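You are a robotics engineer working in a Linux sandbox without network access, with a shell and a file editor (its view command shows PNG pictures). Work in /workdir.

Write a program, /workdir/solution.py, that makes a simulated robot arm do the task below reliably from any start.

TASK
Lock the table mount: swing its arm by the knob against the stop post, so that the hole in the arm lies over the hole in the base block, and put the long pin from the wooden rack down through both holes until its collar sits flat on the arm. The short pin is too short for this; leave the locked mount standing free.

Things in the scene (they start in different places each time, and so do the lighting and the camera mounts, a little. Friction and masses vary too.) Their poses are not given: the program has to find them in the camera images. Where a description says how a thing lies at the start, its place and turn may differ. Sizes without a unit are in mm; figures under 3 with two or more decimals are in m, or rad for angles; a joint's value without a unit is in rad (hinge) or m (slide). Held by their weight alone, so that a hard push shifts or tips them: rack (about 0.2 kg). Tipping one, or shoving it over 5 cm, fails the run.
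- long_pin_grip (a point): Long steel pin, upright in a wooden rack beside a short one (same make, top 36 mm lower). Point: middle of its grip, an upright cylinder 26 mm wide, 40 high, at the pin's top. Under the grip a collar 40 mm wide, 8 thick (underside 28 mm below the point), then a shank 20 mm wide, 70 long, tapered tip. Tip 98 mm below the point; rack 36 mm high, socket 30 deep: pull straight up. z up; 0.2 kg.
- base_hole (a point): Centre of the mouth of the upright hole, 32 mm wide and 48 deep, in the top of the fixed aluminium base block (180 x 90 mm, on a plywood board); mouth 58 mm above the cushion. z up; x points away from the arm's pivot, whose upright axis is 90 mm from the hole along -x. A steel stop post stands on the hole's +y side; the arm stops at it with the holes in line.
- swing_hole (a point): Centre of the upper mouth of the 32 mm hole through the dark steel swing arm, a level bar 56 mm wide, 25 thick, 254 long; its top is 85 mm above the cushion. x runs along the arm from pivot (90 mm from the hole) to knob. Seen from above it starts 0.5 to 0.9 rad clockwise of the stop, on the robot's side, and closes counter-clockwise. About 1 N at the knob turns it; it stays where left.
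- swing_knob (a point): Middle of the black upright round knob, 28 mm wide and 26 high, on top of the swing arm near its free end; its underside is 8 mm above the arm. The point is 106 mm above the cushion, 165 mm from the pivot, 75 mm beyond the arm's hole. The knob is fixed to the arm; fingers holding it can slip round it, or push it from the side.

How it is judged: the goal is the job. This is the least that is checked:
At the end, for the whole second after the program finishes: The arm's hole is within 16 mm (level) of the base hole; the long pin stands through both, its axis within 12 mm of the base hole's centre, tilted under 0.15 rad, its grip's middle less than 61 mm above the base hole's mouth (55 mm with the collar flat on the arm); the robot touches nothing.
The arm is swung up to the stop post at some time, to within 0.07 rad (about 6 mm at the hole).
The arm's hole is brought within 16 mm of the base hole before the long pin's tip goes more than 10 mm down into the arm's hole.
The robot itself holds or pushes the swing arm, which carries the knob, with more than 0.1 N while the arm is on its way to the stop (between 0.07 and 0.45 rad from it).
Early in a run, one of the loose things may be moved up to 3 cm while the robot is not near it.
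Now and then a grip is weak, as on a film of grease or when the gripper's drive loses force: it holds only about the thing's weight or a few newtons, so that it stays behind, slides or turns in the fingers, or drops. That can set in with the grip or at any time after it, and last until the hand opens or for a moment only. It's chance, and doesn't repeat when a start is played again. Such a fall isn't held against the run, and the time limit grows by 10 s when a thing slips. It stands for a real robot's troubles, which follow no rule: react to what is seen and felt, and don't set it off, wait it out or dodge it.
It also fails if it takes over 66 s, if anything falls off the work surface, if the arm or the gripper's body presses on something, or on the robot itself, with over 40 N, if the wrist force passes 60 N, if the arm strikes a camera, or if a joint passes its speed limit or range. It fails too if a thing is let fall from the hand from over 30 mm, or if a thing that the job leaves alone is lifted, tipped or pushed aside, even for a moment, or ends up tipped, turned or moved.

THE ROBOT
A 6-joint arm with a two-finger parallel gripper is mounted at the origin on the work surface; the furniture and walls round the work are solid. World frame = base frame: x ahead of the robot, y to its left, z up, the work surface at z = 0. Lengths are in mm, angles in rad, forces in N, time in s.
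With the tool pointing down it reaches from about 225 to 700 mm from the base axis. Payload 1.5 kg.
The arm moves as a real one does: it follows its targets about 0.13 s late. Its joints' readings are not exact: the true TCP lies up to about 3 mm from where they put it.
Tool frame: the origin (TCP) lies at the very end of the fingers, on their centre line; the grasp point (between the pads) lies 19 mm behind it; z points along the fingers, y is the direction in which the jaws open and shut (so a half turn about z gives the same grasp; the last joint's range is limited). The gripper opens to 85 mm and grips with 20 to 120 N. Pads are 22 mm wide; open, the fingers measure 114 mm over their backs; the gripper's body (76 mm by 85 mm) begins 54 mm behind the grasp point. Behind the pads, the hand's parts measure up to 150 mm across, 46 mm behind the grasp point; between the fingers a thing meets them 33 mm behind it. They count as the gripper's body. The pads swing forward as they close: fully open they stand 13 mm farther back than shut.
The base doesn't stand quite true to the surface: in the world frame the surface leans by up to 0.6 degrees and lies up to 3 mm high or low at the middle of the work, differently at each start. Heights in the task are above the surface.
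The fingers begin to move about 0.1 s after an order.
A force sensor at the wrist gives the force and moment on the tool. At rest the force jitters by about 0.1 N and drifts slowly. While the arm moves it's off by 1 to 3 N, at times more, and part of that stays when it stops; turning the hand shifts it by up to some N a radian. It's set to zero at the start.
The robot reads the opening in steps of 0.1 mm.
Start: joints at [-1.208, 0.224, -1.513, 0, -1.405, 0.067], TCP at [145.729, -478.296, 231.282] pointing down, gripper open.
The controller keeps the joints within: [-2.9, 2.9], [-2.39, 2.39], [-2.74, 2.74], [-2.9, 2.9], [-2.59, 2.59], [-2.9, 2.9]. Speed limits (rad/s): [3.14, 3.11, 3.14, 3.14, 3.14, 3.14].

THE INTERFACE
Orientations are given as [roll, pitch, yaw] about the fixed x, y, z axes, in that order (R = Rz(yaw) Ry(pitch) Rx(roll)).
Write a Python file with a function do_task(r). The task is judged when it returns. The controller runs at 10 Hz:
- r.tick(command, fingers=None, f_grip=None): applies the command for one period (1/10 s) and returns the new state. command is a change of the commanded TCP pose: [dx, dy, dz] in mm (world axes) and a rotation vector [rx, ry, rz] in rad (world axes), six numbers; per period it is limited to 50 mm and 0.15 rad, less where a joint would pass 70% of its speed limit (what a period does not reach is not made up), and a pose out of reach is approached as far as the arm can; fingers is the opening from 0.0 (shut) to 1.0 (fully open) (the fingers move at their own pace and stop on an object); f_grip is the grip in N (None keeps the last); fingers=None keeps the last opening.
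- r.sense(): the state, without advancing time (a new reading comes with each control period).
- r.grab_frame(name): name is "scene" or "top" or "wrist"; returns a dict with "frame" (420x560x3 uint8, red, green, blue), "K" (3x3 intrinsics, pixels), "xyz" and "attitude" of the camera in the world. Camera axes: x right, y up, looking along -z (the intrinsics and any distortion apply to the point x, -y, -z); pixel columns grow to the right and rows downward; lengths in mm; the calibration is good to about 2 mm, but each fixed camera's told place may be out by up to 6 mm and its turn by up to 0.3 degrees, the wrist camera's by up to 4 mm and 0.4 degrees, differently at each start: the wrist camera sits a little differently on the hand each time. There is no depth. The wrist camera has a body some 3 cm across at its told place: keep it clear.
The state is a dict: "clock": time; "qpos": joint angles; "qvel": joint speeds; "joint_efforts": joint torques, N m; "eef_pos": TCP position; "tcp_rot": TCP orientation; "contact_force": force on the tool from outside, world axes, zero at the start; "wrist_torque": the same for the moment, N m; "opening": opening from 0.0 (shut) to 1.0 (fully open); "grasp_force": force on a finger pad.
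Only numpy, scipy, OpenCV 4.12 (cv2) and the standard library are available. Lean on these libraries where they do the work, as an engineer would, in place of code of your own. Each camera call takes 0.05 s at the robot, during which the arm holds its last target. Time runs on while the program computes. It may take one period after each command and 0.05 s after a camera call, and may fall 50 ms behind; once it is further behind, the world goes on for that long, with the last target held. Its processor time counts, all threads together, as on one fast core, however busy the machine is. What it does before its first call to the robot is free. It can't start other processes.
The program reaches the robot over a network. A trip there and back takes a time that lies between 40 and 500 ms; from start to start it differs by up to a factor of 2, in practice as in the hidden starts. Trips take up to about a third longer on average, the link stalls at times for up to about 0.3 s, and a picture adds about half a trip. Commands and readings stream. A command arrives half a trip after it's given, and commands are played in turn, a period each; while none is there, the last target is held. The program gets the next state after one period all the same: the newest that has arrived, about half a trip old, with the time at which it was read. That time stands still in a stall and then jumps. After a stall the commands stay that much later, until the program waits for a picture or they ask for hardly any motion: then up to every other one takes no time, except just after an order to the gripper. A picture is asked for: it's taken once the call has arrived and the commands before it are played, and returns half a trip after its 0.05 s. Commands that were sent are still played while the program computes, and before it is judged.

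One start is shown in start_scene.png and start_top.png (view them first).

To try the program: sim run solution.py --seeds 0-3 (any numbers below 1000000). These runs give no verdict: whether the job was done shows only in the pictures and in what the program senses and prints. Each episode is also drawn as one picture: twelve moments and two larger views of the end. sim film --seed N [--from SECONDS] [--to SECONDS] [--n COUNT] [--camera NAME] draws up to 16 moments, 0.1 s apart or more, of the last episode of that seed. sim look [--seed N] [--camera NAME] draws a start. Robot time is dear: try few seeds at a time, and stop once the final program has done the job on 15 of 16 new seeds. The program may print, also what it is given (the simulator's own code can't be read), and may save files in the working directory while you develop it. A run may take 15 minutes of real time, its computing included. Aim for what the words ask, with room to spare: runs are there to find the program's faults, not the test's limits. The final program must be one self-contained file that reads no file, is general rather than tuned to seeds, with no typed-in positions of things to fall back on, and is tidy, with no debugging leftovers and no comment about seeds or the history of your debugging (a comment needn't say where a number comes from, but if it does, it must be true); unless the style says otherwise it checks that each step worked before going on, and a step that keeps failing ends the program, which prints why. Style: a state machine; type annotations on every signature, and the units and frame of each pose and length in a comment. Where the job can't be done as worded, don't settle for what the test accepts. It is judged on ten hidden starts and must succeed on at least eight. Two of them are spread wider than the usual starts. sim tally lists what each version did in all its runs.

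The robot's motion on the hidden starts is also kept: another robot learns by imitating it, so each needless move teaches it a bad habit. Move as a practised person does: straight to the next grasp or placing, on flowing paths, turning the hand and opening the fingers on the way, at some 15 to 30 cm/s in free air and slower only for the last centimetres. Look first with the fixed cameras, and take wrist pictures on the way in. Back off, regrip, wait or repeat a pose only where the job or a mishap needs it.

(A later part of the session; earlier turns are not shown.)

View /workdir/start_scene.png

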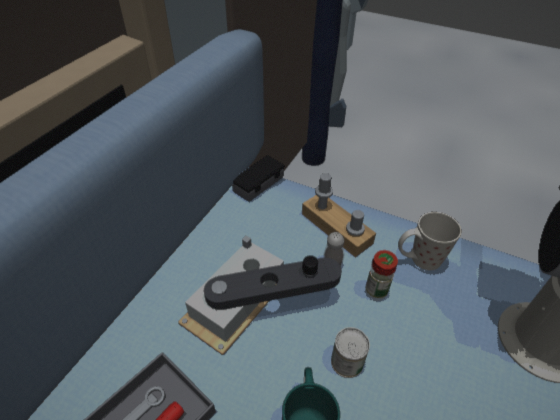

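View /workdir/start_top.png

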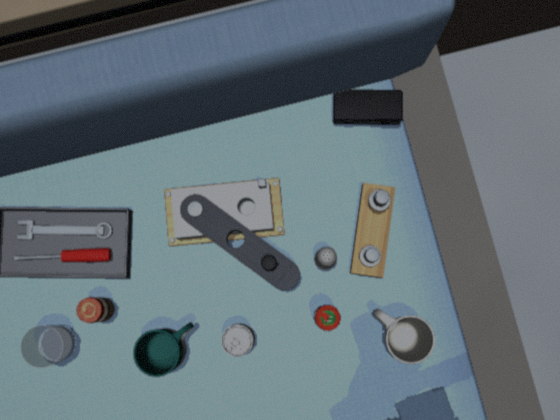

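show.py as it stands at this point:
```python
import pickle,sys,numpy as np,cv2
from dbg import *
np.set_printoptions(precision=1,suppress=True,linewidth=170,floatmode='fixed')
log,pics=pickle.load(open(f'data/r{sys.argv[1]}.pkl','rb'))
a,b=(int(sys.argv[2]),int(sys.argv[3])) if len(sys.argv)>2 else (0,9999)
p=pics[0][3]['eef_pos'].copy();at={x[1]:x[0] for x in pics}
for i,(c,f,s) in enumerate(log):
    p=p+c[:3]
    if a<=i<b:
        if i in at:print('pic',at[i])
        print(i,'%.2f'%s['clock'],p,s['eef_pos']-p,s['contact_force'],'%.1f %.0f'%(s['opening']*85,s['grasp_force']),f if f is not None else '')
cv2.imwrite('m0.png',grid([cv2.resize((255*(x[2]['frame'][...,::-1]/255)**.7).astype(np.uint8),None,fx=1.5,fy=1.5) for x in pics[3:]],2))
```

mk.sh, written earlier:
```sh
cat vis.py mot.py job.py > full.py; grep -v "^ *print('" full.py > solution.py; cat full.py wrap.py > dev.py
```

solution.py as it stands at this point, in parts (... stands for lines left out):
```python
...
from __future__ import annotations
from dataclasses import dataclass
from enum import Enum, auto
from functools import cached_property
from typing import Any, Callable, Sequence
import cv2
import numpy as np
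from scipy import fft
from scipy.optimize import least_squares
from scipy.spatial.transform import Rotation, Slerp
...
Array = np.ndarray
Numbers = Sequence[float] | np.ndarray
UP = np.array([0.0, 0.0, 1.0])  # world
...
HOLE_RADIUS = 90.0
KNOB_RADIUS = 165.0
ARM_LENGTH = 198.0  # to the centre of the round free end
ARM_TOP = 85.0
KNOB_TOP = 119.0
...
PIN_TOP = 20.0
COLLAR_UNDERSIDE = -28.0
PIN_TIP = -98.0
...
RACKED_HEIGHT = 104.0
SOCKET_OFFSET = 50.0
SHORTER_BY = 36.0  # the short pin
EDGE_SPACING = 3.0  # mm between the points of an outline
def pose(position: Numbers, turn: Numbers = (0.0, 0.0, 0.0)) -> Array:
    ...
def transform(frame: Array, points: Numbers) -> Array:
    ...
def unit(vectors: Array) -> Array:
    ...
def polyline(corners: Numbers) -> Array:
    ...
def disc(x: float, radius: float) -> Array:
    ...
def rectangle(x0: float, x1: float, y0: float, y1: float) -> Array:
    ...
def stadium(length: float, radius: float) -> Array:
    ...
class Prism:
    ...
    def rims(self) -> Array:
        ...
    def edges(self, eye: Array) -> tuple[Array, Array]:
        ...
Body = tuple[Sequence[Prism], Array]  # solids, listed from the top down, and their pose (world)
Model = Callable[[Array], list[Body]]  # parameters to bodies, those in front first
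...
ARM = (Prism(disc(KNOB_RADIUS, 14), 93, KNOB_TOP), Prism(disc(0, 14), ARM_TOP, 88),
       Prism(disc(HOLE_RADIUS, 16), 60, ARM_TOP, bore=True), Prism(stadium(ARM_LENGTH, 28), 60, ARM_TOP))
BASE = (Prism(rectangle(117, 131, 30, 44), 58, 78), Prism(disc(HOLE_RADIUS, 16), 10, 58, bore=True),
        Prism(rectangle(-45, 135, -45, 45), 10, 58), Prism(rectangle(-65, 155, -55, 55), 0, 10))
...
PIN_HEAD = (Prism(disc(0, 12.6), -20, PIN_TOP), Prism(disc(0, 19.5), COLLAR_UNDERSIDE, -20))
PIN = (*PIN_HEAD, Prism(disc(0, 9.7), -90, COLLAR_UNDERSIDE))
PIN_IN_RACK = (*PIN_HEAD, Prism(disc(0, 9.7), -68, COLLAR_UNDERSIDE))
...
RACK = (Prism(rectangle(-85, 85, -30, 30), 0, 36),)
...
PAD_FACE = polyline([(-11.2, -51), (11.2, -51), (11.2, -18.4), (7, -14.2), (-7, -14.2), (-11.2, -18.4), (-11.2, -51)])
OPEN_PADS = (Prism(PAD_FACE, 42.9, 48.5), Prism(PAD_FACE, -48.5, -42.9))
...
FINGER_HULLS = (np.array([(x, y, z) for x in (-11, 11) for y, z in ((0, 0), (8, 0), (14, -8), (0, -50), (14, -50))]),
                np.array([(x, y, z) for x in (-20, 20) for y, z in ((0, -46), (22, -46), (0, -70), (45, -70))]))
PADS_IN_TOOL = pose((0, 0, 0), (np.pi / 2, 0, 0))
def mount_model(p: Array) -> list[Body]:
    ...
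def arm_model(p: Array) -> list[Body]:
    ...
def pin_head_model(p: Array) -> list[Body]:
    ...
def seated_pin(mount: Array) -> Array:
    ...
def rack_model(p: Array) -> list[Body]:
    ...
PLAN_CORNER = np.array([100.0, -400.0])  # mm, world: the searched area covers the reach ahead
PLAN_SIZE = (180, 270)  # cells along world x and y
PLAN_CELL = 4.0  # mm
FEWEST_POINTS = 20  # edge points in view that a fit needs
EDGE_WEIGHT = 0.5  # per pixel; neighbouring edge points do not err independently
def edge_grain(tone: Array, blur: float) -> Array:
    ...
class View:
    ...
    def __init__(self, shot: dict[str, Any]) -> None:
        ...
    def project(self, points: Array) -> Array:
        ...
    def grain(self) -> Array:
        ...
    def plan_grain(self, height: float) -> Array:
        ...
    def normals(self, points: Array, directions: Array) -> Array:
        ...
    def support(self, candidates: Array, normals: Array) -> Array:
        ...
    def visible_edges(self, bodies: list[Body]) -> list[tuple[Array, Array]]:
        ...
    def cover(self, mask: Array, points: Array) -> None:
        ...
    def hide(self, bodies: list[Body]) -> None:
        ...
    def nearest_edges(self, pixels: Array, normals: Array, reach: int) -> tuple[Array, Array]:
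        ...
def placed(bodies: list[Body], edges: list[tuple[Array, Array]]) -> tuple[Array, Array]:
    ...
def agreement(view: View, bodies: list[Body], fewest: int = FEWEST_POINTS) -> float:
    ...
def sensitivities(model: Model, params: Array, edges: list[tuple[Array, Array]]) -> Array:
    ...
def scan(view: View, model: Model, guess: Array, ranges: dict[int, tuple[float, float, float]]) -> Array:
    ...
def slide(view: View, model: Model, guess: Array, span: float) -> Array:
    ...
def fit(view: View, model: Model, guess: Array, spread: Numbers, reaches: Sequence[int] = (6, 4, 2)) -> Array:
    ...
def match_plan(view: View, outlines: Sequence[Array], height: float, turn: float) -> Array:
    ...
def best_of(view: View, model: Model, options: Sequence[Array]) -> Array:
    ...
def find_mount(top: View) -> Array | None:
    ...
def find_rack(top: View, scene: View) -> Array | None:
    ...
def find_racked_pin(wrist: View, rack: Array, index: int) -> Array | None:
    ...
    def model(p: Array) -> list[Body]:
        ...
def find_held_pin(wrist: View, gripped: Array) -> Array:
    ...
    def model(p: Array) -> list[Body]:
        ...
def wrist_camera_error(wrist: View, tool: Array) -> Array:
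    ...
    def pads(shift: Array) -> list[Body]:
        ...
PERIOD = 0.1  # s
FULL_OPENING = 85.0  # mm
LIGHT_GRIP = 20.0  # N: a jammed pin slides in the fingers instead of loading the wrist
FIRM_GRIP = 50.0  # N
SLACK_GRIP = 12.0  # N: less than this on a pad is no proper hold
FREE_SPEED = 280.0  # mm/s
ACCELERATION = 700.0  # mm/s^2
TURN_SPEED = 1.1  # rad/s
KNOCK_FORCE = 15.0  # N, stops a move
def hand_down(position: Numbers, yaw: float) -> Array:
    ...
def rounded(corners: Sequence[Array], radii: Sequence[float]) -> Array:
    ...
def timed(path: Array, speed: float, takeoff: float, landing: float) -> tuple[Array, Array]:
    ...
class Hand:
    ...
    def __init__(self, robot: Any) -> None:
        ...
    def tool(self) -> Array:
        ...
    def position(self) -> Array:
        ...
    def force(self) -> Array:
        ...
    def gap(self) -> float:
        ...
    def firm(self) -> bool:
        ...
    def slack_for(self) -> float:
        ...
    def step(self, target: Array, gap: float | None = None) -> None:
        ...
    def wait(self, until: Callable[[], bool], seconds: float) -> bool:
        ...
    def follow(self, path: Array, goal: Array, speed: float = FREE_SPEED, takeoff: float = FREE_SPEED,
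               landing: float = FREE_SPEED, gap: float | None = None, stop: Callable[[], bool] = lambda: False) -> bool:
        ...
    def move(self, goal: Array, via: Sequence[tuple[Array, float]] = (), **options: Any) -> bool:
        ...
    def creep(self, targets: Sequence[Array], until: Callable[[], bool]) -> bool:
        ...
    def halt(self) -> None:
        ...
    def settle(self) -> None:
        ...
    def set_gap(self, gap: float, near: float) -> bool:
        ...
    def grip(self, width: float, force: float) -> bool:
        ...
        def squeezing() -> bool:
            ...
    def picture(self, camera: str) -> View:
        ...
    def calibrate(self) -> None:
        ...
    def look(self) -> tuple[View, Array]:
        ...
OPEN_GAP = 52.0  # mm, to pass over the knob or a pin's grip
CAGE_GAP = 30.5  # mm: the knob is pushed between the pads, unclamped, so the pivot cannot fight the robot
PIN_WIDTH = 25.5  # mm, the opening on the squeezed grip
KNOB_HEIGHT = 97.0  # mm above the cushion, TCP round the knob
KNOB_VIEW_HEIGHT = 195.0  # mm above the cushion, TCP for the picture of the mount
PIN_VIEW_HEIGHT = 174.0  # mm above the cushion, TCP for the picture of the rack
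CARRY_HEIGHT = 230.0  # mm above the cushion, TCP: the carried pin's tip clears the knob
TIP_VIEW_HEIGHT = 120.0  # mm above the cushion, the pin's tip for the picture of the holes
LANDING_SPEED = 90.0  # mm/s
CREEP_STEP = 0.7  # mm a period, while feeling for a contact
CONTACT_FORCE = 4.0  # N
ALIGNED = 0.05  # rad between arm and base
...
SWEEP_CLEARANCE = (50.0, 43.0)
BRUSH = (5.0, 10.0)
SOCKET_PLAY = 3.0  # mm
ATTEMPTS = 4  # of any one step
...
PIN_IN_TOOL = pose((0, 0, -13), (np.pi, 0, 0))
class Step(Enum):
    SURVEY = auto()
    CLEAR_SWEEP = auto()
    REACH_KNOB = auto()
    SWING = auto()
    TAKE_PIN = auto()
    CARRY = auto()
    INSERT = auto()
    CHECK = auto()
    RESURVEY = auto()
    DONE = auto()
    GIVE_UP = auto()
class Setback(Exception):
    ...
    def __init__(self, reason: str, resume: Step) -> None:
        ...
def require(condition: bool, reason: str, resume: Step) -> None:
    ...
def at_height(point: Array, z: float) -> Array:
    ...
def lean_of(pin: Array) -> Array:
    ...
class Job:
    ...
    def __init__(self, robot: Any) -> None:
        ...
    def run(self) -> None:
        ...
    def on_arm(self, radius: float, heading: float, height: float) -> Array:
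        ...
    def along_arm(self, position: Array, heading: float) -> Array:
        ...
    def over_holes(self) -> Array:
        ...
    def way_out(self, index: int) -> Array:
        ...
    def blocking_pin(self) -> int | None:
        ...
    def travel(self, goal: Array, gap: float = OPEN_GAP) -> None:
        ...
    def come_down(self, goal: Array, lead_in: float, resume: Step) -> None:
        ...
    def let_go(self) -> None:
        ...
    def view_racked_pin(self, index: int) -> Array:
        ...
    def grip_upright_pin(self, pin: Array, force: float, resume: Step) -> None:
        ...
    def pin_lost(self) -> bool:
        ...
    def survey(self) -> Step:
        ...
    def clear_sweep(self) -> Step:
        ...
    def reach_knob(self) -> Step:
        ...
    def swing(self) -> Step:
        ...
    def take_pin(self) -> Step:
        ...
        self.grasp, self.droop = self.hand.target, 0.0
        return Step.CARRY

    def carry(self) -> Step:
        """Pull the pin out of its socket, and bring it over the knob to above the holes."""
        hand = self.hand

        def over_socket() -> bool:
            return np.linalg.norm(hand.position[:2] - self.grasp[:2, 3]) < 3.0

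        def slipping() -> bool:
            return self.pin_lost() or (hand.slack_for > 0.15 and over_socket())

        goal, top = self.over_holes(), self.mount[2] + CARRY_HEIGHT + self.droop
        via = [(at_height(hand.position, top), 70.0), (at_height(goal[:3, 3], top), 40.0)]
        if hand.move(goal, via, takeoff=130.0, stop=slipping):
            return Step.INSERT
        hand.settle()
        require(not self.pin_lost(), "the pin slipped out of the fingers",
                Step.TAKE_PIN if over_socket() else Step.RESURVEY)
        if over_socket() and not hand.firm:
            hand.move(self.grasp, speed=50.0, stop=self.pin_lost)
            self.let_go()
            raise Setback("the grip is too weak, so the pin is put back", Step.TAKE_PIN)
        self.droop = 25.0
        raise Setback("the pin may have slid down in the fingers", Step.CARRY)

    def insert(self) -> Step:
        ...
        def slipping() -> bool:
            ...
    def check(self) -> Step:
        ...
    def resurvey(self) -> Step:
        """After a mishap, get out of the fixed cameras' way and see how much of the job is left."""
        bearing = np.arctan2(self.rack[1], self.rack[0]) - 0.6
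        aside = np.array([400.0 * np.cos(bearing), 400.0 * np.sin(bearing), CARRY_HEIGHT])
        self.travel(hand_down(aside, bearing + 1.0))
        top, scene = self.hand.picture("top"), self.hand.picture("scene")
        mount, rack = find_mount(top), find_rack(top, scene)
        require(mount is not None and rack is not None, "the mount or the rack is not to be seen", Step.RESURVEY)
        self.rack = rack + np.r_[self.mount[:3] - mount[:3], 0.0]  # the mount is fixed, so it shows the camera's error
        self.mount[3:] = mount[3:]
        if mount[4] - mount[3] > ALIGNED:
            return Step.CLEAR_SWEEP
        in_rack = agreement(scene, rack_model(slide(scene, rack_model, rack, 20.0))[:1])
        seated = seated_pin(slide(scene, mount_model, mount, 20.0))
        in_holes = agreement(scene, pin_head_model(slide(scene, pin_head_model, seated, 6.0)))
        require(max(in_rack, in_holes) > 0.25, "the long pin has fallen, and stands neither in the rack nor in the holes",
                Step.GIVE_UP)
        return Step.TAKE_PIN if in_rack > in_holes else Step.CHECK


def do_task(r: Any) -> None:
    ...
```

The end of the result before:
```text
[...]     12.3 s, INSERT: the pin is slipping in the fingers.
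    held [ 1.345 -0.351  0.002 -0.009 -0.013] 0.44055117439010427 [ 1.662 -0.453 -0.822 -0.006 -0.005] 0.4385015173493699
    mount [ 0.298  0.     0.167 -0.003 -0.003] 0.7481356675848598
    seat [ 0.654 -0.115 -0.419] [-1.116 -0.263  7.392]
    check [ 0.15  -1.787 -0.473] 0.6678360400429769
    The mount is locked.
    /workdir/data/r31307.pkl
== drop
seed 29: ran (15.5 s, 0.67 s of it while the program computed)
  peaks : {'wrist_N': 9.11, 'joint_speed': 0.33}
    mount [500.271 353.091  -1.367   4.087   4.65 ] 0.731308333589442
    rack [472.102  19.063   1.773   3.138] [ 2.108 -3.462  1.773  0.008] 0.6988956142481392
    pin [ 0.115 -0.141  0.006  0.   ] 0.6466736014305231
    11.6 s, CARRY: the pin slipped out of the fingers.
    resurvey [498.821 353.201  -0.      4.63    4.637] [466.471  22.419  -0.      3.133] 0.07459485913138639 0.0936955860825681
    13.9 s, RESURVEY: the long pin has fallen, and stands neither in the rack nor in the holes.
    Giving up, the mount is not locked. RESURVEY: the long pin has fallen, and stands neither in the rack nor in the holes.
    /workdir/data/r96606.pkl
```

```bash
cd /workdir; python3 show.py 36202 92 115; python3 - <<'E'
import pickle,cv2,numpy as np
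log,pics=pickle.load(open('data/r96606.pkl','rb'))
cv2.imwrite('m1.png',cv2.resize(np.hstack([p[2]['frame'][...,::-1] for p in pics[-2:]]),None,fx=1.6,fy=1.6))
E
```

View /workdir/m1.png

```text
92 10.30 [474.4 -15.5  93.1] [ 0.3 -1.2  1.1] [-0.6  0.4 -0.1] 32.6 0 
93 10.41 [474.4 -15.5  93.1] [ 0.4 -0.8  1.1] [-0.9  0.1  3.2] 25.2 23 
94 10.50 [474.4 -15.5  96.4] [ 0.4 -0.7 -2.2] [-0.9 -0.3  2.9] 25.2 23 0.3235294117647059
95 10.61 [474.4 -15.5 106.1] [  0.4  -0.5 -11.9] [-0.6  0.1  0.4] 27.4 0 
96 10.70 [474.4 -15.5 118.6] [ -2.1  -0.5 -23.7] [ 0.0 -0.2 -1.4] 27.5 0 
97 10.81 [474.4 -15.5 133.1] [ -3.5  -0.5 -27.8] [-0.8  0.3 -0.8] 27.5 0 
98 10.91 [474.4 -15.5 153.9] [ -1.1  -0.4 -32.6] [-0.1  0.2  0.8] 27.5 0 
99 11.00 [474.6 -14.1 180.2] [ -1.0  -1.9 -43.1] [-1.2  1.1 -0.9] 27.5 0 0.0
100 11.10 [475.7  -6.1 203.5] [ -2.2  -9.4 -44.9] [-1.6  1.5  0.3] 22.8 0 
101 11.21 [477.7   8.5 219.5] [ -2.9 -20.0 -33.9] [-1.0  0.4  1.5] 6.8 0 
102 11.30 [477.7   8.5 219.5] [ -1.1 -11.2 -14.2] [-0.8 -0.6  0.9] 0.0 0 
103 11.41 [477.7   8.5 219.5] [ 0.8 -2.0 -1.7] [-0.1  1.6  0.9] 0.0 0 
104 11.51 [477.7   8.5 219.5] [-0.1 -0.5 -0.7] [-0.8  0.6 -0.1] 0.0 0 
105 11.60 [477.7   8.5 219.5] [-0.6 -0.5 -0.7] [-0.7  0.3  0.1] 0.0 0 
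106 11.70 [475.9   5.7 219.6] [ 1.2  2.3 -0.6] [-0.6  0.4 -0.0] 0.0 0 0.611764705882353
107 11.80 [470.8  -2.5 220.0] [ 6.5 10.5 -0.3] [-0.4  0.3 -0.1] 4.7 0 
108 11.90 [462.1 -16.2 220.5] [14.8 21.4  2.0] [-0.3  1.3  0.9] 19.5 0 
109 12.01 [449.9 -35.3 221.4] [19.5 29.5  1.4] [ 0.5  2.7 -0.8] 35.6 0 
110 12.11 [435.6 -58.0 222.3] [23.2 36.2  0.4] [-0.1  0.8  0.5] 50.4 0 
111 12.21 [421.1 -80.8 223.3] [25.0 38.7  0.4] [-0.4  0.8  1.0] 52.0 0 
112 12.30 [ 406.7 -103.5  224.3] [26.6 41.0  0.5] [-0.1  0.6  0.2] 52.0 0 
113 12.41 [ 392.3 -126.2  225.2] [25.9 39.0  0.7] [0.6 0.8 0.3] 52.0 0 
114 12.50 [ 377.9 -149.0  226.2] [27.7 40.7  0.7] [-0.4  0.9  1.4] 52.0 0
```

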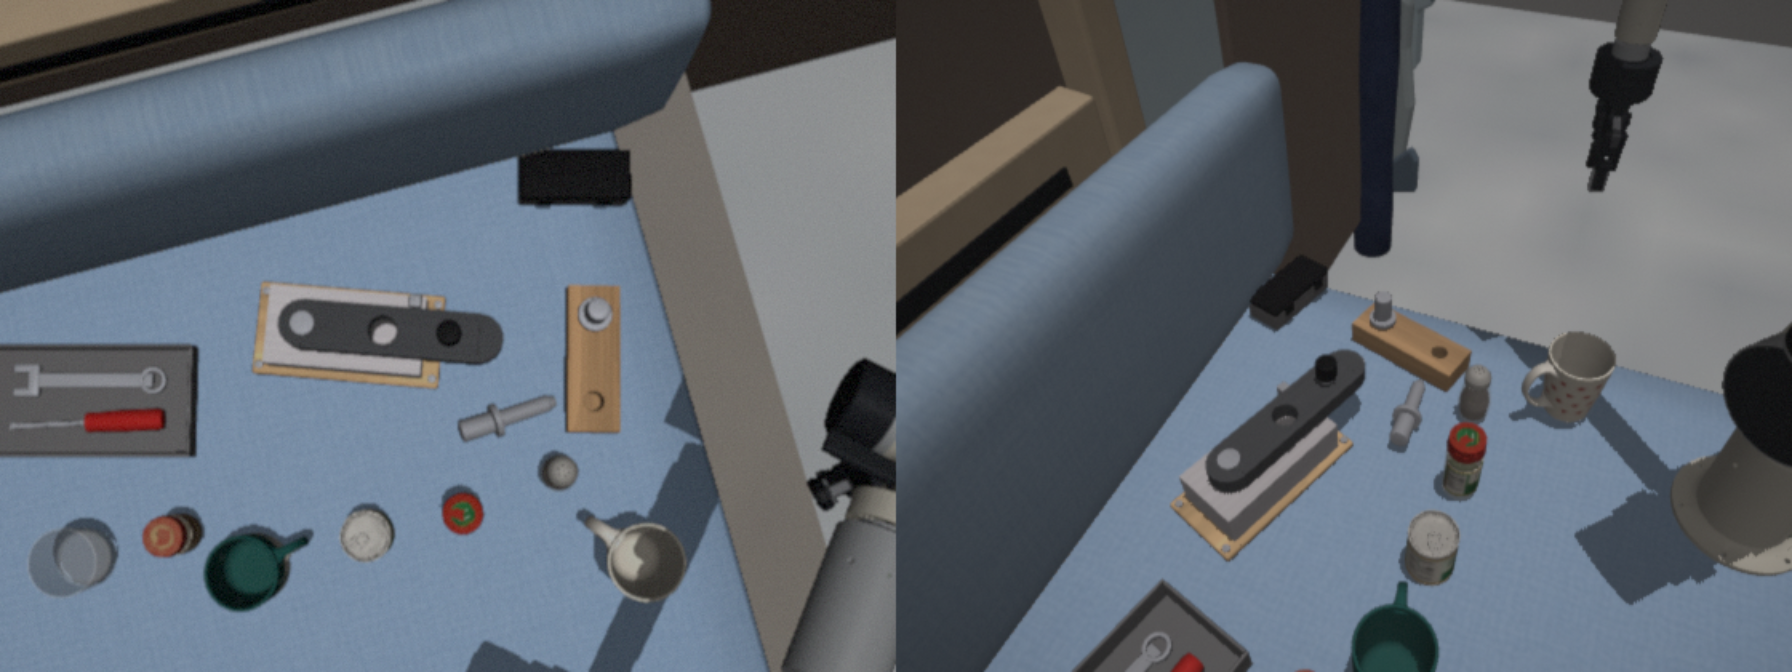

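```bash
cd /workdir; python3 - <<'E'
def sub(s,a,b):
    assert a in s,a
    return s.replace(a,b)
s=open('job.py').read()
s=sub(s,'''        def over_socket() -> bool:
            return np.linalg.norm(hand.position[:2] - self.grasp[:2, 3]) < 3.0
''','''        def near_socket(within: float) -> bool:
            """Whether the hand is commanded to `within` (mm, level) of where it took the pin."""
            return np.linalg.norm(hand.position[:2] - self.grasp[:2, 3]) < within
''')
s=sub(s,"Step.TAKE_PIN if over_socket()","Step.TAKE_PIN if near_socket(40.0)").replace("over_socket()","near_socket(3.0)")
s=sub(s,'''> 0.25, "the long pin has fallen, and stands neither in the rack nor in the holes",
                Step.GIVE_UP)''','''> 0.18,
                "the long pin has fallen, and stands neither in the rack nor in the holes", Step.GIVE_UP)''')
open('job.py','w').write(s)
E
sh mk.sh; cat solution.py; awk 'length>120{print FILENAME": "FNR}' solution.py
```

```text
"""Lock the table mount: swing its arm to the stop post, then put the long pin through both holes.

Lengths are in mm, angles in rad, forces in N and times in s. "World" is the robot's base frame and
"tool" the TCP frame. A pose is a 4x4 matrix from a body's own frame to the frame named beside it.

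Things are found by fitting the outlines of simple solids to the edges in a picture: first in the
fixed cameras, then once more in a wrist picture on the way in to each grasp or placing.
"""
from __future__ import annotations

from dataclasses import dataclass
from enum import Enum, auto
from functools import cached_property
from typing import Any, Callable, Sequence

import cv2
import numpy as np
from scipy import fft
from scipy.optimize import least_squares
from scipy.spatial.transform import Rotation, Slerp

cv2.setNumThreads(1)

Array = np.ndarray
Numbers = Sequence[float] | np.ndarray
UP = np.array([0.0, 0.0, 1.0])  # world

# ---------------------------------------------------------------------------------------------
# Shapes
# ---------------------------------------------------------------------------------------------

# Mount, mm: radii are from the pivot's axis, heights are above the cushion.
HOLE_RADIUS = 90.0
KNOB_RADIUS = 165.0
ARM_LENGTH = 198.0  # to the centre of the round free end
ARM_TOP = 85.0
KNOB_TOP = 119.0
# Pin, mm along its axis from the middle of its grip.
PIN_TOP = 20.0
COLLAR_UNDERSIDE = -28.0
PIN_TIP = -98.0
# Rack, mm: height of the long pin's grip above the cushion, and each socket's way from the middle.
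RACKED_HEIGHT = 104.0
SOCKET_OFFSET = 50.0
SHORTER_BY = 36.0  # the short pin
EDGE_SPACING = 3.0  # mm between the points of an outline


def pose(position: Numbers, turn: Numbers = (0.0, 0.0, 0.0)) -> Array:
    """Pose from a position (mm) and a rotation vector (rad), both in the parent frame."""
    matrix = np.eye(4)
    matrix[:3, :3] = cv2.Rodrigues(np.asarray(turn, float))[0]
    matrix[:3, 3] = position
    return matrix


def transform(frame: Array, points: Numbers) -> Array:
    """Points (mm) given in a body's own frame, in the parent frame of its pose."""
    return np.asarray(points) @ frame[:3, :3].T + frame[:3, 3]


def unit(vectors: Array) -> Array:
    return vectors / (np.linalg.norm(vectors, axis=-1, keepdims=True) + 1e-12)


def polyline(corners: Numbers) -> Array:
    """Points along a chain of corners (mm, any one frame), with every corner but the last."""
    corners = np.asarray(corners, float)
    return np.vstack([np.linspace(a, b, max(1, round(np.linalg.norm(b - a) / EDGE_SPACING)), endpoint=False)
                      for a, b in zip(corners, corners[1:])])


def disc(x: float, radius: float) -> Array:
    """Counter-clockwise outline of a circle centred on the body's x axis (mm, body frame)."""
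    angles = np.linspace(0.0, 2 * np.pi, 40, endpoint=False)
    return np.column_stack([x + radius * np.cos(angles), radius * np.sin(angles)])


def rectangle(x0: float, x1: float, y0: float, y1: float) -> Array:
    """Counter-clockwise outline of a rectangle (mm, body frame)."""
    return polyline([(x0, y0), (x1, y0), (x1, y1), (x0, y1), (x0, y0)])


def stadium(length: float, radius: float) -> Array:
    """Counter-clockwise outline of a bar whose round ends centre on x = 0 and `length` (mm, body frame)."""
    angles = np.linspace(-np.pi / 2, np.pi / 2, 30)
    end = radius * np.column_stack([np.cos(angles), np.sin(angles)])
    return polyline(np.vstack([end + (length, 0.0), -end, end[:1] + (length, 0.0)]))


@dataclass(frozen=True)
class Prism:
    """A convex outline drawn out along the body's z axis; a bore shows only its upper rim."""

    outline: Array  # mm, body frame
    bottom: float  # mm, body frame
    top: float  # mm, body frame
    bore: bool = False

    @cached_property
    def rims(self) -> Array:
        """The lower and the upper rim, 2 x N x 3 (mm, body frame)."""
        return np.stack([np.column_stack([self.outline, np.full(len(self.outline), z)])
                         for z in (self.bottom, self.top)])

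    def edges(self, eye: Array) -> tuple[Array, Array]:
        """Points (mm) and directions of the edges that face `eye` (mm), all in the body frame."""
        low, high = self.rims
        sides = np.roll(high, -1, axis=0) - high
        along = unit(sides)
        if self.bore:
            return high + sides / 2, along
        sight = eye - high
        front = along[:, 1] * sight[:, 0] - along[:, 0] * sight[:, 1] > 0
        upper, lower = front | (eye[2] > self.top), front | (eye[2] < self.bottom)
        points, directions = [(high + sides / 2)[upper], (low + sides / 2)[lower]], [along[upper], along[lower]]
        for i in np.flatnonzero(front != np.roll(front, 1)):
            points.append(polyline([low[i], high[i]])[1:])
            directions.append(np.tile(UP, (len(points[-1]), 1)))
        return np.vstack(points), np.vstack(directions)


Body = tuple[Sequence[Prism], Array]  # solids, listed from the top down, and their pose (world)
Model = Callable[[Array], list[Body]]  # parameters to bodies, those in front first

# The arm's and the base's frames lie on the pivot's axis at cushion height, x towards the hole.
ARM = (Prism(disc(KNOB_RADIUS, 14), 93, KNOB_TOP), Prism(disc(0, 14), ARM_TOP, 88),
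       Prism(disc(HOLE_RADIUS, 16), 60, ARM_TOP, bore=True), Prism(stadium(ARM_LENGTH, 28), 60, ARM_TOP))
BASE = (Prism(rectangle(117, 131, 30, 44), 58, 78), Prism(disc(HOLE_RADIUS, 16), 10, 58, bore=True),
        Prism(rectangle(-45, 135, -45, 45), 10, 58), Prism(rectangle(-65, 155, -55, 55), 0, 10))
# A pin's frame lies in the middle of its grip, z away from the tip.
PIN_HEAD = (Prism(disc(0, 12.6), -20, PIN_TOP), Prism(disc(0, 19.5), COLLAR_UNDERSIDE, -20))
PIN = (*PIN_HEAD, Prism(disc(0, 9.7), -90, COLLAR_UNDERSIDE))
PIN_IN_RACK = (*PIN_HEAD, Prism(disc(0, 9.7), -68, COLLAR_UNDERSIDE))
# The rack's frame lies under its middle, x towards the long pin.
RACK = (Prism(rectangle(-85, 85, -30, 30), 0, 36),)
# The pads of the fully open hand, in a frame at the TCP whose y is the tool's z and whose z is the tool's -y.
PAD_FACE = polyline([(-11.2, -51), (11.2, -51), (11.2, -18.4), (7, -14.2), (-7, -14.2), (-11.2, -18.4), (-11.2, -51)])
OPEN_PADS = (Prism(PAD_FACE, 42.9, 48.5), Prism(PAD_FACE, -48.5, -42.9))
# Corners of two hulls round one finger and its link, from the middle of its pad's end, along the tool's axes.
FINGER_HULLS = (np.array([(x, y, z) for x in (-11, 11) for y, z in ((0, 0), (8, 0), (14, -8), (0, -50), (14, -50))]),
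                np.array([(x, y, z) for x in (-20, 20) for y, z in ((0, -46), (22, -46), (0, -70), (45, -70))]))
PADS_IN_TOOL = pose((0, 0, 0), (np.pi / 2, 0, 0))


def mount_model(p: Array) -> list[Body]:
    """p: the pivot's x, y and the cushion's z there (mm), the arm's and the base's heading (rad); world."""
    return [(ARM, pose(p[:3], p[3] * UP)), (BASE, pose(p[:3], p[4] * UP))]


def arm_model(p: Array) -> list[Body]:
    """The arm alone; p: the first four parameters of `mount_model`."""
    return [(ARM, pose(p[:3], p[3] * UP))]


def pin_head_model(p: Array) -> list[Body]:
    """An upright pin's grip and collar; p: the middle of the grip (mm, world)."""
    return [(PIN_HEAD, pose(p))]


def seated_pin(mount: Array) -> Array:
    """The middle of the long pin's grip (mm, world) when it locks a mount with these parameters."""
    return transform(mount_model(mount)[1][1], (HOLE_RADIUS, 0, ARM_TOP - COLLAR_UNDERSIDE))


def rack_model(p: Array) -> list[Body]:
    """p: the rack's x, y and the cushion's z there (mm), and the rack's heading (rad); world."""
    rack = pose(p[:3], p[3] * UP)
    return [(PIN_IN_RACK, rack @ pose((SOCKET_OFFSET, 0, RACKED_HEIGHT))),
            (PIN_HEAD, rack @ pose((-SOCKET_OFFSET, 0, RACKED_HEIGHT - SHORTER_BY))), (RACK, rack)]


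# ---------------------------------------------------------------------------------------------
# Vision
# ---------------------------------------------------------------------------------------------

PLAN_CORNER = np.array([100.0, -400.0])  # mm, world: the searched area covers the reach ahead
PLAN_SIZE = (180, 270)  # cells along world x and y
PLAN_CELL = 4.0  # mm
FEWEST_POINTS = 20  # edge points in view that a fit needs
EDGE_WEIGHT = 0.5  # per pixel; neighbouring edge points do not err independently


def edge_grain(tone: Array, blur: float) -> Array:
    """Per pixel, cosine and sine of twice the gradient's angle, fading to 0 away from edges."""
    gx, gy = (cv2.Sobel(tone, cv2.CV_32F, *order, scale=0.125) for order in ((1, 0), (0, 1)))
    xx, yy, xy = (cv2.transform(g, np.ones((1, 3))) for g in (gx * gx, gy * gy, gx * gy))
    strength = xx + yy + 0.002
    return cv2.GaussianBlur(cv2.merge([(xx - yy) / strength, 2 * xy / strength]), (0, 0), blur)


class View:
    """One picture with its camera's calibration."""

    def __init__(self, shot: dict[str, Any]) -> None:
        self.intrinsics = np.asarray(shot["K"], float)
        self.camera = pose(shot["xyz"], Rotation.from_euler("xyz", shot["attitude"]).as_rotvec())  # world
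        self.tone = cv2.GaussianBlur(np.log(np.float32(shot["frame"]) + 25.0), (0, 0), 0.8)
        self.hidden = np.zeros(self.tone.shape[:2], np.uint8)  # pixels not to be used

    def project(self, points: Array) -> Array:
        """Pixel column and row of points (mm, world)."""
        local = (points - self.camera[:3, 3]) @ self.camera[:3, :3]
        flat = local[..., :2] / np.maximum(-local[..., 2:], 1.0) * (1.0, -1.0)
        return flat * np.diag(self.intrinsics)[:2] + self.intrinsics[:2, 2]

    @cached_property
    def grain(self) -> Array:
        return edge_grain(self.tone, 1.2)

    def plan_grain(self, height: float) -> Array:
        """`edge_grain` on the level plane at `height` (mm, world), in plan cells; columns run along x."""
        size = (2 * PLAN_SIZE[0], 2 * PLAN_SIZE[1])
        half_cells = np.float32([(0, 0), (size[0], 0), size, (0, size[1])])
        corners = np.column_stack([PLAN_CORNER + half_cells * PLAN_CELL / 2, np.full(4, height)])
        warp = cv2.getPerspectiveTransform(np.float32(self.project(corners)), half_cells)
        seen = cv2.warpPerspective(np.float32(self.hidden == 0), warp, size)
        plan = cv2.warpPerspective(self.tone, warp, size, borderMode=cv2.BORDER_REPLICATE)
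        return np.ascontiguousarray((edge_grain(plan, 1.5) * seen[..., None])[::2, ::2])

    def normals(self, points: Array, directions: Array) -> Array:
        """Unit normals in the picture of edges with the given points (mm) and directions (world)."""
        return unit(self.project(points + directions) - self.project(points))[:, ::-1] * (1.0, -1.0)

    def support(self, candidates: Array, normals: Array) -> Array:
        """For each row of edge points (mm, world), how well the picture has edges there with these normals."""
        nx, ny = normals.T
        grain = cv2.remap(self.grain, np.float32(self.project(candidates)), None, cv2.INTER_LINEAR)
        return (grain[..., 0] @ (nx * nx - ny * ny) + grain[..., 1] @ (2 * nx * ny)) / len(normals)

    def visible_edges(self, bodies: list[Body]) -> list[tuple[Array, Array]]:
        """Per body, points (mm) and directions of the edges that nothing hides, in the body's frame."""
        covered = self.hidden.copy()
        limit = np.array(covered.shape[::-1]) - 1
        result = []
        for prisms, frame in bodies:
            eye = transform(np.linalg.inv(frame), self.camera[:3, 3])
            kept = []
            for prism in prisms:
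                points, directions = prism.edges(eye)
                pixels = np.clip(np.rint(self.project(transform(frame, points))), 0, limit).astype(int)
                free = ((pixels > 2) & (pixels < limit - 2)).all(axis=1) & (covered[pixels[:, 1], pixels[:, 0]] == 0)
                kept.append(np.hstack([points, directions])[free])
                if not prism.bore:
                    self.cover(covered, transform(frame, prism.rims.reshape(-1, 3)))
            result.append(tuple(np.hsplit(np.vstack(kept), 2)))
        return result

    def cover(self, mask: Array, points: Array) -> None:
        """Mark in `mask` the picture of the convex hull of points (mm, world)."""
        hull = cv2.convexHull(np.rint(self.project(points)).astype(np.int32))
        cv2.fillConvexPoly(mask, hull, 1)
        cv2.polylines(mask, [hull], True, 1, 2)

    def hide(self, bodies: list[Body]) -> None:
        """Leave out of later fits whatever these bodies cover."""
        for prisms, frame in bodies:
            for prism in prisms:
                self.cover(self.hidden, transform(frame, prism.rims.reshape(-1, 3)))

    def nearest_edges(self, pixels: Array, normals: Array, reach: int) -> tuple[Array, Array]:
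        """How far along each normal the best edge within `reach` lies (pixels), and whether there is one."""
        steps = np.arange(-reach - 2, reach + 3)
        lines = np.float32(pixels[:, None] + steps[:, None] * normals[:, None])
        profile = cv2.remap(self.tone, lines, None, cv2.INTER_LINEAR, borderMode=cv2.BORDER_REPLICATE)
        slope = np.linalg.norm(profile[:, 2:] - profile[:, :-2], axis=2) / 2
        before, here, after = slope[:, :-2], slope[:, 1:-1], slope[:, 2:]
        peaks = (here >= before) & (here > after) & (here > 0.025)
        merit = peaks * np.sqrt(here) * np.exp(-(steps[2:-2] / reach) ** 2)
        best = np.arange(len(pixels)), merit.argmax(axis=1)
        fraction = (after - before)[best] / np.maximum(2 * (2 * here - before - after)[best], 1e-6)
        return steps[2:-2][best[1]] + np.clip(fraction, -0.5, 0.5), merit[best] > 0


def placed(bodies: list[Body], edges: list[tuple[Array, Array]]) -> tuple[Array, Array]:
    """The bodies' edge points (mm) and directions, carried from their own frames to the world."""
    pairs = list(zip(bodies, edges))
    return (np.vstack([transform(frame, points) for (_, frame), (points, _) in pairs]),
            np.vstack([directions @ frame[:3, :3].T for (_, frame), (_, directions) in pairs]))


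def agreement(view: View, bodies: list[Body], fewest: int = FEWEST_POINTS) -> float:
    """How well the picture's edges follow the bodies': at most 1; about 0 by chance, or if too little shows."""
    points, directions = placed(bodies, view.visible_edges(bodies))
    return float(view.support(points[None], view.normals(points, directions))[0]) if len(points) >= fewest else 0.0


def sensitivities(model: Model, params: Array, edges: list[tuple[Array, Array]]) -> Array:
    """How far each edge point moves (mm, world) for a unit change of each parameter."""
    moved = [placed(model(params + step), edges)[0] for step in 1e-5 * np.eye(len(params))]
    return (np.array(moved) - placed(model(params), edges)[0]) / 1e-5


def scan(view: View, model: Model, guess: Array, ranges: dict[int, tuple[float, float, float]]) -> Array:
    """The best parameters on a grid round `guess`; `ranges` maps an index to its first and last change and step."""
< truncated lines 296-687 >
...`rack_model`
        self.grasp = np.eye(4)  # tool pose (world) in which the long pin was gripped
        self.droop = 0.0  # mm by which the carried pin may hang lower than it was gripped

    def run(self) -> None:
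        """Go from step to step until the job is done, or one step has used up its tries."""
        handlers = {Step.SURVEY: self.survey, Step.CLEAR_SWEEP: self.clear_sweep, Step.REACH_KNOB: self.reach_knob,
                    Step.SWING: self.swing, Step.TAKE_PIN: self.take_pin, Step.CARRY: self.carry,
                    Step.INSERT: self.insert, Step.CHECK: self.check, Step.RESURVEY: self.resurvey}
        tries = dict.fromkeys(handlers, 0)
        step, reason = Step.SURVEY, ""
        while step in handlers and tries[step] < ATTEMPTS:
            tries[step] += 1
            try:
                step = handlers[step]()
            except Setback as setback:
                reason = f"{step.name}: {setback}"
                print(f"{self.hand.state['clock']:.1f} s, {reason}.")
                step = setback.resume
        print("The mount is locked." if step is Step.DONE else f"Giving up, the mount is not locked. {reason}.")

    # Geometry and shared moves

    def on_arm(self, radius: float, heading: float, height: float) -> Array:
        """The point (mm, world) at `radius` (mm) from the pivot on `heading` (rad), `height` (mm) above the cushion."""
        return self.mount[:3] + (radius * np.cos(heading), radius * np.sin(heading), height)

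    def along_arm(self, position: Array, heading: float) -> Array:
        """Tool pose (world) at `position` (mm), jaws across `heading` (rad) and the camera on the pivot's side."""
        return hand_down(position, heading + np.pi)

    def over_holes(self) -> Array:
        """Tool pose (world) that holds the pin above the holes."""
        height = TIP_VIEW_HEIGHT + self.droop + PIN_IN_TOOL[2, 3] - PIN_TIP
        return self.along_arm(self.on_arm(HOLE_RADIUS, self.mount[4], height), self.mount[4])

    def way_out(self, index: int) -> Array:
        """How far (mm, world) a racked pin, 0 the long and 1 the short, must move to leave the arm's sweep."""
        pin = rack_model(self.rack)[index][1][:3, 3]
        away = pin - np.array([self.on_arm(ARM_LENGTH, heading, pin[2] - self.mount[2])
                               for heading in np.linspace(self.mount[3], self.mount[4], 60)])
        nearest = away[np.linalg.norm(away, axis=1).argmin()]
        return unit(nearest) * max(0.0, SWEEP_CLEARANCE[index] - np.linalg.norm(nearest))

    def blocking_pin(self) -> int | None:
        """The racked pin, 0 the long and 1 the short, that the arm would run into."""
        return next((index for index in (0, 1) if np.linalg.norm(self.way_out(index)) > BRUSH[index]), None)

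    def travel(self, goal: Array, gap: float = OPEN_GAP) -> None:
        """Take the empty hand to a pose (world) above the work: up first, and in a bow round the robot's base."""
        start, end = self.hand.position, goal[:3, 3]
        via = []
        if start[2] < end[2] - 20.0:
            via.append((at_height(start, end[2]), 45.0))
        if unit(start[:2]) @ unit(end[:2]) < 0.7:
            reach = (np.linalg.norm(start[:2]) + np.linalg.norm(end[:2])) / 2
            via.append((at_height(reach * unit(start[:2] + end[:2]), max(start[2], end[2]) + 25.0), np.inf))
        require(self.hand.move(goal, via, gap=gap), "the hand knocked against something", Step.RESURVEY)

    def come_down(self, goal: Array, lead_in: float, resume: Step) -> None:
        """Lower the open hand to a pose (world), the last `lead_in` (mm) along its fingers."""
        arrived = self.hand.move(goal, [(transform(goal, (0, 0, -lead_in)), 20.0)], landing=LANDING_SPEED)
        require(arrived, "the fingers came down on something", resume)

    def let_go(self) -> None:
        """Open the jaws, and return as soon as they are off the knob or the pin."""
        self.hand.set_gap(OPEN_GAP, OPEN_GAP - CAGE_GAP - 3.0)

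    def view_racked_pin(self, index: int) -> Array:
        """Go above a racked pin, 0 the long and 1 the short, and measure the rack; returns the pin's pose (world)."""
        above = at_height(rack_model(self.rack)[index][1][:3, 3], self.mount[2] + PIN_VIEW_HEIGHT)
        self.travel(self.along_arm(above, self.mount[4]))
        view, _ = self.hand.look()
        view.hide([(ARM[-1:], arm_model(self.mount)[0][1])])
        rack = np.r_[self.rack[:2], self.mount[2], self.rack[3]]
        rack = scan(view, rack_model, rack, {0: (-48, 48, 3), 1: (-48, 48, 3), 3: (-0.2, 0.2, 0.1)})
        rack = fit(view, rack_model, rack, (4, 4, 2, 0.06), (8, 5, 3, 2))
        require(agreement(view, rack_model(rack)) > 0.2, "the rack is not where it was", Step.RESURVEY)
        self.rack = rack
        pin = find_racked_pin(view, rack, index)
        require(pin is not None, "the pin is not in the rack", Step.RESURVEY)
        return pin

    def grip_upright_pin(self, pin: Array, force: float, resume: Step) -> None:
        """Grip a pin of the given pose (world) from above with `force` (N), leaning the hand if it leans."""
        goal = pose(pin[:3, 3]) @ lean_of(pin) @ self.along_arm(np.zeros(3), self.mount[4]) @ pose(-PIN_IN_TOOL[:3, 3])
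        self.come_down(goal, 48.0, resume)
        if not self.hand.grip(PIN_WIDTH, force):
            self.let_go()
            raise Setback("the fingers have no proper hold of the pin", resume)

    def pin_lost(self) -> bool:
        """Whether the jaws have closed past the pin's width."""
        return self.hand.gap < PIN_WIDTH - 5.0

    # Steps

    def survey(self) -> Step:
        """Find the mount and the rack with the fixed cameras."""
        top, scene = self.hand.picture("top"), self.hand.picture("scene")
        mount, rack = find_mount(top), find_rack(top, scene)
        require(mount is not None, "the mount is not to be seen", Step.SURVEY)
        require(rack is not None, "the rack is not to be seen", Step.SURVEY)
        self.mount, self.rack = mount, rack
        self.hand.calibrate()
        return Step.CLEAR_SWEEP

    def clear_sweep(self) -> Step:
        """Draw the rack, by the pin that stands in the arm's way, just far enough for the arm to pass."""
        index = self.blocking_pin()
        if index is None:
            return Step.REACH_KNOB
        shift, before = self.way_out(index), self.rack
        pin = self.view_racked_pin(index)
        if np.linalg.norm(self.rack[:2] - before[:2]) > 15.0:  # more than the cameras differ: it was moved
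            shift = self.way_out(index)
        if np.linalg.norm(shift) > 0.0:
            self.grip_upright_pin(pin, FIRM_GRIP, Step.CLEAR_SWEEP)
            eased = 9.0 * UP  # off the socket's floor, so as not to press the rack down
            clear = pose(eased + shift + unit(shift) * SOCKET_PLAY) @ self.hand.target
            drawn = self.hand.move(clear, [(self.hand.position + eased, 6.0)], speed=80.0)
            self.let_go()
            require(drawn, "the rack does not slide", Step.RESURVEY)
            other = rack_model(self.rack)[1 - index][1][:3, 3]
            moved = pin[:3, 3] + shift
            axis = (moved - other) * (1, -1)[index]
            self.rack = np.r_[(moved + other)[:2] / 2, self.rack[2], np.arctan2(axis[1], axis[0])]
        return Step.REACH_KNOB

    def reach_knob(self) -> Step:
        """Measure the mount on the way in, and put the fingers round the knob."""
        self.travel(self.along_arm(self.on_arm(KNOB_RADIUS, self.mount[3], KNOB_VIEW_HEIGHT), self.mount[3]))
        view, _ = self.hand.look()
        mount = fit(view, mount_model, slide(view, mount_model, self.mount, 22.0), (4, 4, 3, 0.02, 0.02))
        require(agreement(view, mount_model(mount)) > 0.3, "the arm is not where it was", Step.RESURVEY)
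        self.mount = mount
        view.hide(arm_model(mount))
        rack = fit(view, rack_model, slide(view, rack_model, np.r_[self.rack[:2], mount[2], self.rack[3]], 42.0),
                   (3, 3, 1, 0.06))
        if agreement(view, rack_model(rack), fewest=150) > 0.5:
            self.rack = rack
            require(self.blocking_pin() is None, "a pin stands in the arm's way", Step.CLEAR_SWEEP)
        self.come_down(self.along_arm(self.on_arm(KNOB_RADIUS, mount[3], KNOB_HEIGHT), mount[3]), 50.0, Step.REACH_KNOB)
        require(self.hand.set_gap(CAGE_GAP, 7.0), "the fingers do not close round the knob", Step.RESURVEY)
        return Step.SWING

    def swing(self) -> Step:
        """Push the knob round the pivot until the stop post is felt."""
        hand, stop = self.hand, self.mount[4]
        end = stop + 2.0 / KNOB_RADIUS  # takes up the knob's play between the pads
        arc = np.array([self.on_arm(KNOB_RADIUS, a, KNOB_HEIGHT) for a in np.linspace(self.mount[3], end, 40)])
        onward = unit(arc[-1] - arc[-2])
        swung = hand.follow(arc, self.along_arm(arc[-1], stop), speed=150.0, landing=50.0)
        if swung:
            further = [pose(onward * CREEP_STEP * n) @ hand.target for n in range(1, 13)]
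            stopped = hand.creep(further, lambda: -hand.force @ onward > CONTACT_FORCE)
        else:
            stopped = np.linalg.norm(hand.position - arc[-1]) < ALIGNED * KNOB_RADIUS
        self.let_go()
        require(stopped, "the arm did not come up against the stop post", Step.RESURVEY)
        self.mount[3] = stop
        return Step.TAKE_PIN

    def take_pin(self) -> Step:
        """Grip the long pin in the rack."""
        self.grip_upright_pin(self.view_racked_pin(0), LIGHT_GRIP, Step.TAKE_PIN)
        self.grasp, self.droop = self.hand.target, 0.0
        return Step.CARRY

    def carry(self) -> Step:
        """Pull the pin out of its socket, and bring it over the knob to above the holes."""
        hand = self.hand

        def near_socket(within: float) -> bool:
            """Whether the hand is commanded to `within` (mm, level) of where it took the pin."""
            return np.linalg.norm(hand.position[:2] - self.grasp[:2, 3]) < within

        def slipping() -> bool:
            return self.pin_lost() or (hand.slack_for > 0.15 and near_socket(3.0))

        goal, top = self.over_holes(), self.mount[2] + CARRY_HEIGHT + self.droop
        via = [(at_height(hand.position, top), 70.0), (at_height(goal[:3, 3], top), 40.0)]
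        if hand.move(goal, via, takeoff=130.0, stop=slipping):
            return Step.INSERT
        hand.settle()
        require(not self.pin_lost(), "the pin slipped out of the fingers",
                Step.TAKE_PIN if near_socket(40.0) else Step.RESURVEY)
        if near_socket(3.0) and not hand.firm:
            hand.move(self.grasp, speed=50.0, stop=self.pin_lost)
            self.let_go()
            raise Setback("the grip is too weak, so the pin is put back", Step.TAKE_PIN)
        self.droop = 25.0
        raise Setback("the pin may have slid down in the fingers", Step.CARRY)

    def insert(self) -> Step:
        """Measure the pin in the hand and the holes, lower the pin until its collar bears, and let go."""
        hand = self.hand
        view, tool = hand.look()
        require(not self.pin_lost(), "the pin slipped out of the fingers", Step.CHECK)
        pin = find_held_pin(view, tool @ PIN_IN_TOOL)
        view.hide([(PIN, pin)])
        mount = fit(view, mount_model, slide(view, mount_model, self.mount, 10.0), (3, 3, 2, 0.03, 0.02), (8, 5, 3, 2))
        require(agreement(view, mount_model(mount)) > 0.25, "the holes are not to be seen", Step.INSERT)
        require(abs(mount[4] - mount[3]) < 2 * ALIGNED, "the arm has left the stop post", Step.INSERT)
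        self.mount = mount

        # Tool poses (world) that stand the pin upright with its tip over the arm's hole, and nearly home in the base's.
        about_tip = np.linalg.inv(lean_of(pin)) @ pose(-transform(pin, (0, 0, PIN_TIP))) @ tool
        entry = pose(self.on_arm(HOLE_RADIUS, mount[3], ARM_TOP + 4.0)) @ about_tip
        seat = pose(self.on_arm(HOLE_RADIUS, mount[4], ARM_TOP + PIN_TIP - COLLAR_UNDERSIDE + 3.0)) @ about_tip
        via = [(entry[:3, 3], 8.0)] if entry[2, 3] < hand.position[2] else []

        # Fingers that lose the pin would come down shut on its top, so a grip going slack stops the move at once.
        was_firm = hand.firm

        def slipping() -> bool:
            return self.pin_lost() or (was_firm and not hand.firm)

        if hand.move(seat, via, speed=130.0 if was_firm else 35.0, landing=60.0, stop=slipping):
            deeper = [pose(-CREEP_STEP * n * UP) @ hand.target for n in range(1, 18)]
            hand.creep(deeper, lambda: hand.force[2] > CONTACT_FORCE or self.pin_lost())
        elif slipping():
            hand.halt()
            raise Setback("the pin is slipping in the fingers", Step.INSERT)
        elif hand.position[2] > seat[2, 3] + 28.0:
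            hand.move(self.over_holes())
            raise Setback("the pin's tip did not go in", Step.INSERT)
        self.let_go()
        return Step.CHECK

    def check(self) -> Step:
        """Rise clear, and see that the pin stands in the holes with its collar on the arm."""
        self.travel(self.along_arm(self.on_arm(HOLE_RADIUS, self.mount[4], PIN_VIEW_HEIGHT), self.mount[4]))
        view, _ = self.hand.look()
        seated = seated_pin(self.mount)
        found = fit(view, pin_head_model, slide(view, pin_head_model, seated, 10.0), (3, 3, 3), (4, 2))
        require(agreement(view, pin_head_model(found)) > 0.3 and found[2] < seated[2] + 5.0,
                "the pin is not seated in the holes", Step.RESURVEY)
        return Step.DONE

    def resurvey(self) -> Step:
        """After a mishap, get out of the fixed cameras' way and see how much of the job is left."""
        bearing = np.arctan2(self.rack[1], self.rack[0]) - 0.6
        aside = np.array([400.0 * np.cos(bearing), 400.0 * np.sin(bearing), CARRY_HEIGHT])
        self.travel(hand_down(aside, bearing + 1.0))
        top, scene = self.hand.picture("top"), self.hand.picture("scene")
        mount, rack = find_mount(top), find_rack(top, scene)
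        require(mount is not None and rack is not None, "the mount or the rack is not to be seen", Step.RESURVEY)
        self.rack = rack + np.r_[self.mount[:3] - mount[:3], 0.0]  # the mount is fixed, so it shows the camera's error
        self.mount[3:] = mount[3:]
        if mount[4] - mount[3] > ALIGNED:
            return Step.CLEAR_SWEEP
        in_rack = agreement(scene, rack_model(slide(scene, rack_model, rack, 20.0))[:1])
        seated = seated_pin(slide(scene, mount_model, mount, 20.0))
        in_holes = agreement(scene, pin_head_model(slide(scene, pin_head_model, seated, 6.0)))
        require(max(in_rack, in_holes) > 0.18,
                "the long pin has fallen, and stands neither in the rack nor in the holes", Step.GIVE_UP)
        return Step.TAKE_PIN if in_rack > in_holes else Step.CHECK


def do_task(r: Any) -> None:
    """Lock the table mount."""
    Job(r).run()
solution.py: 325
```

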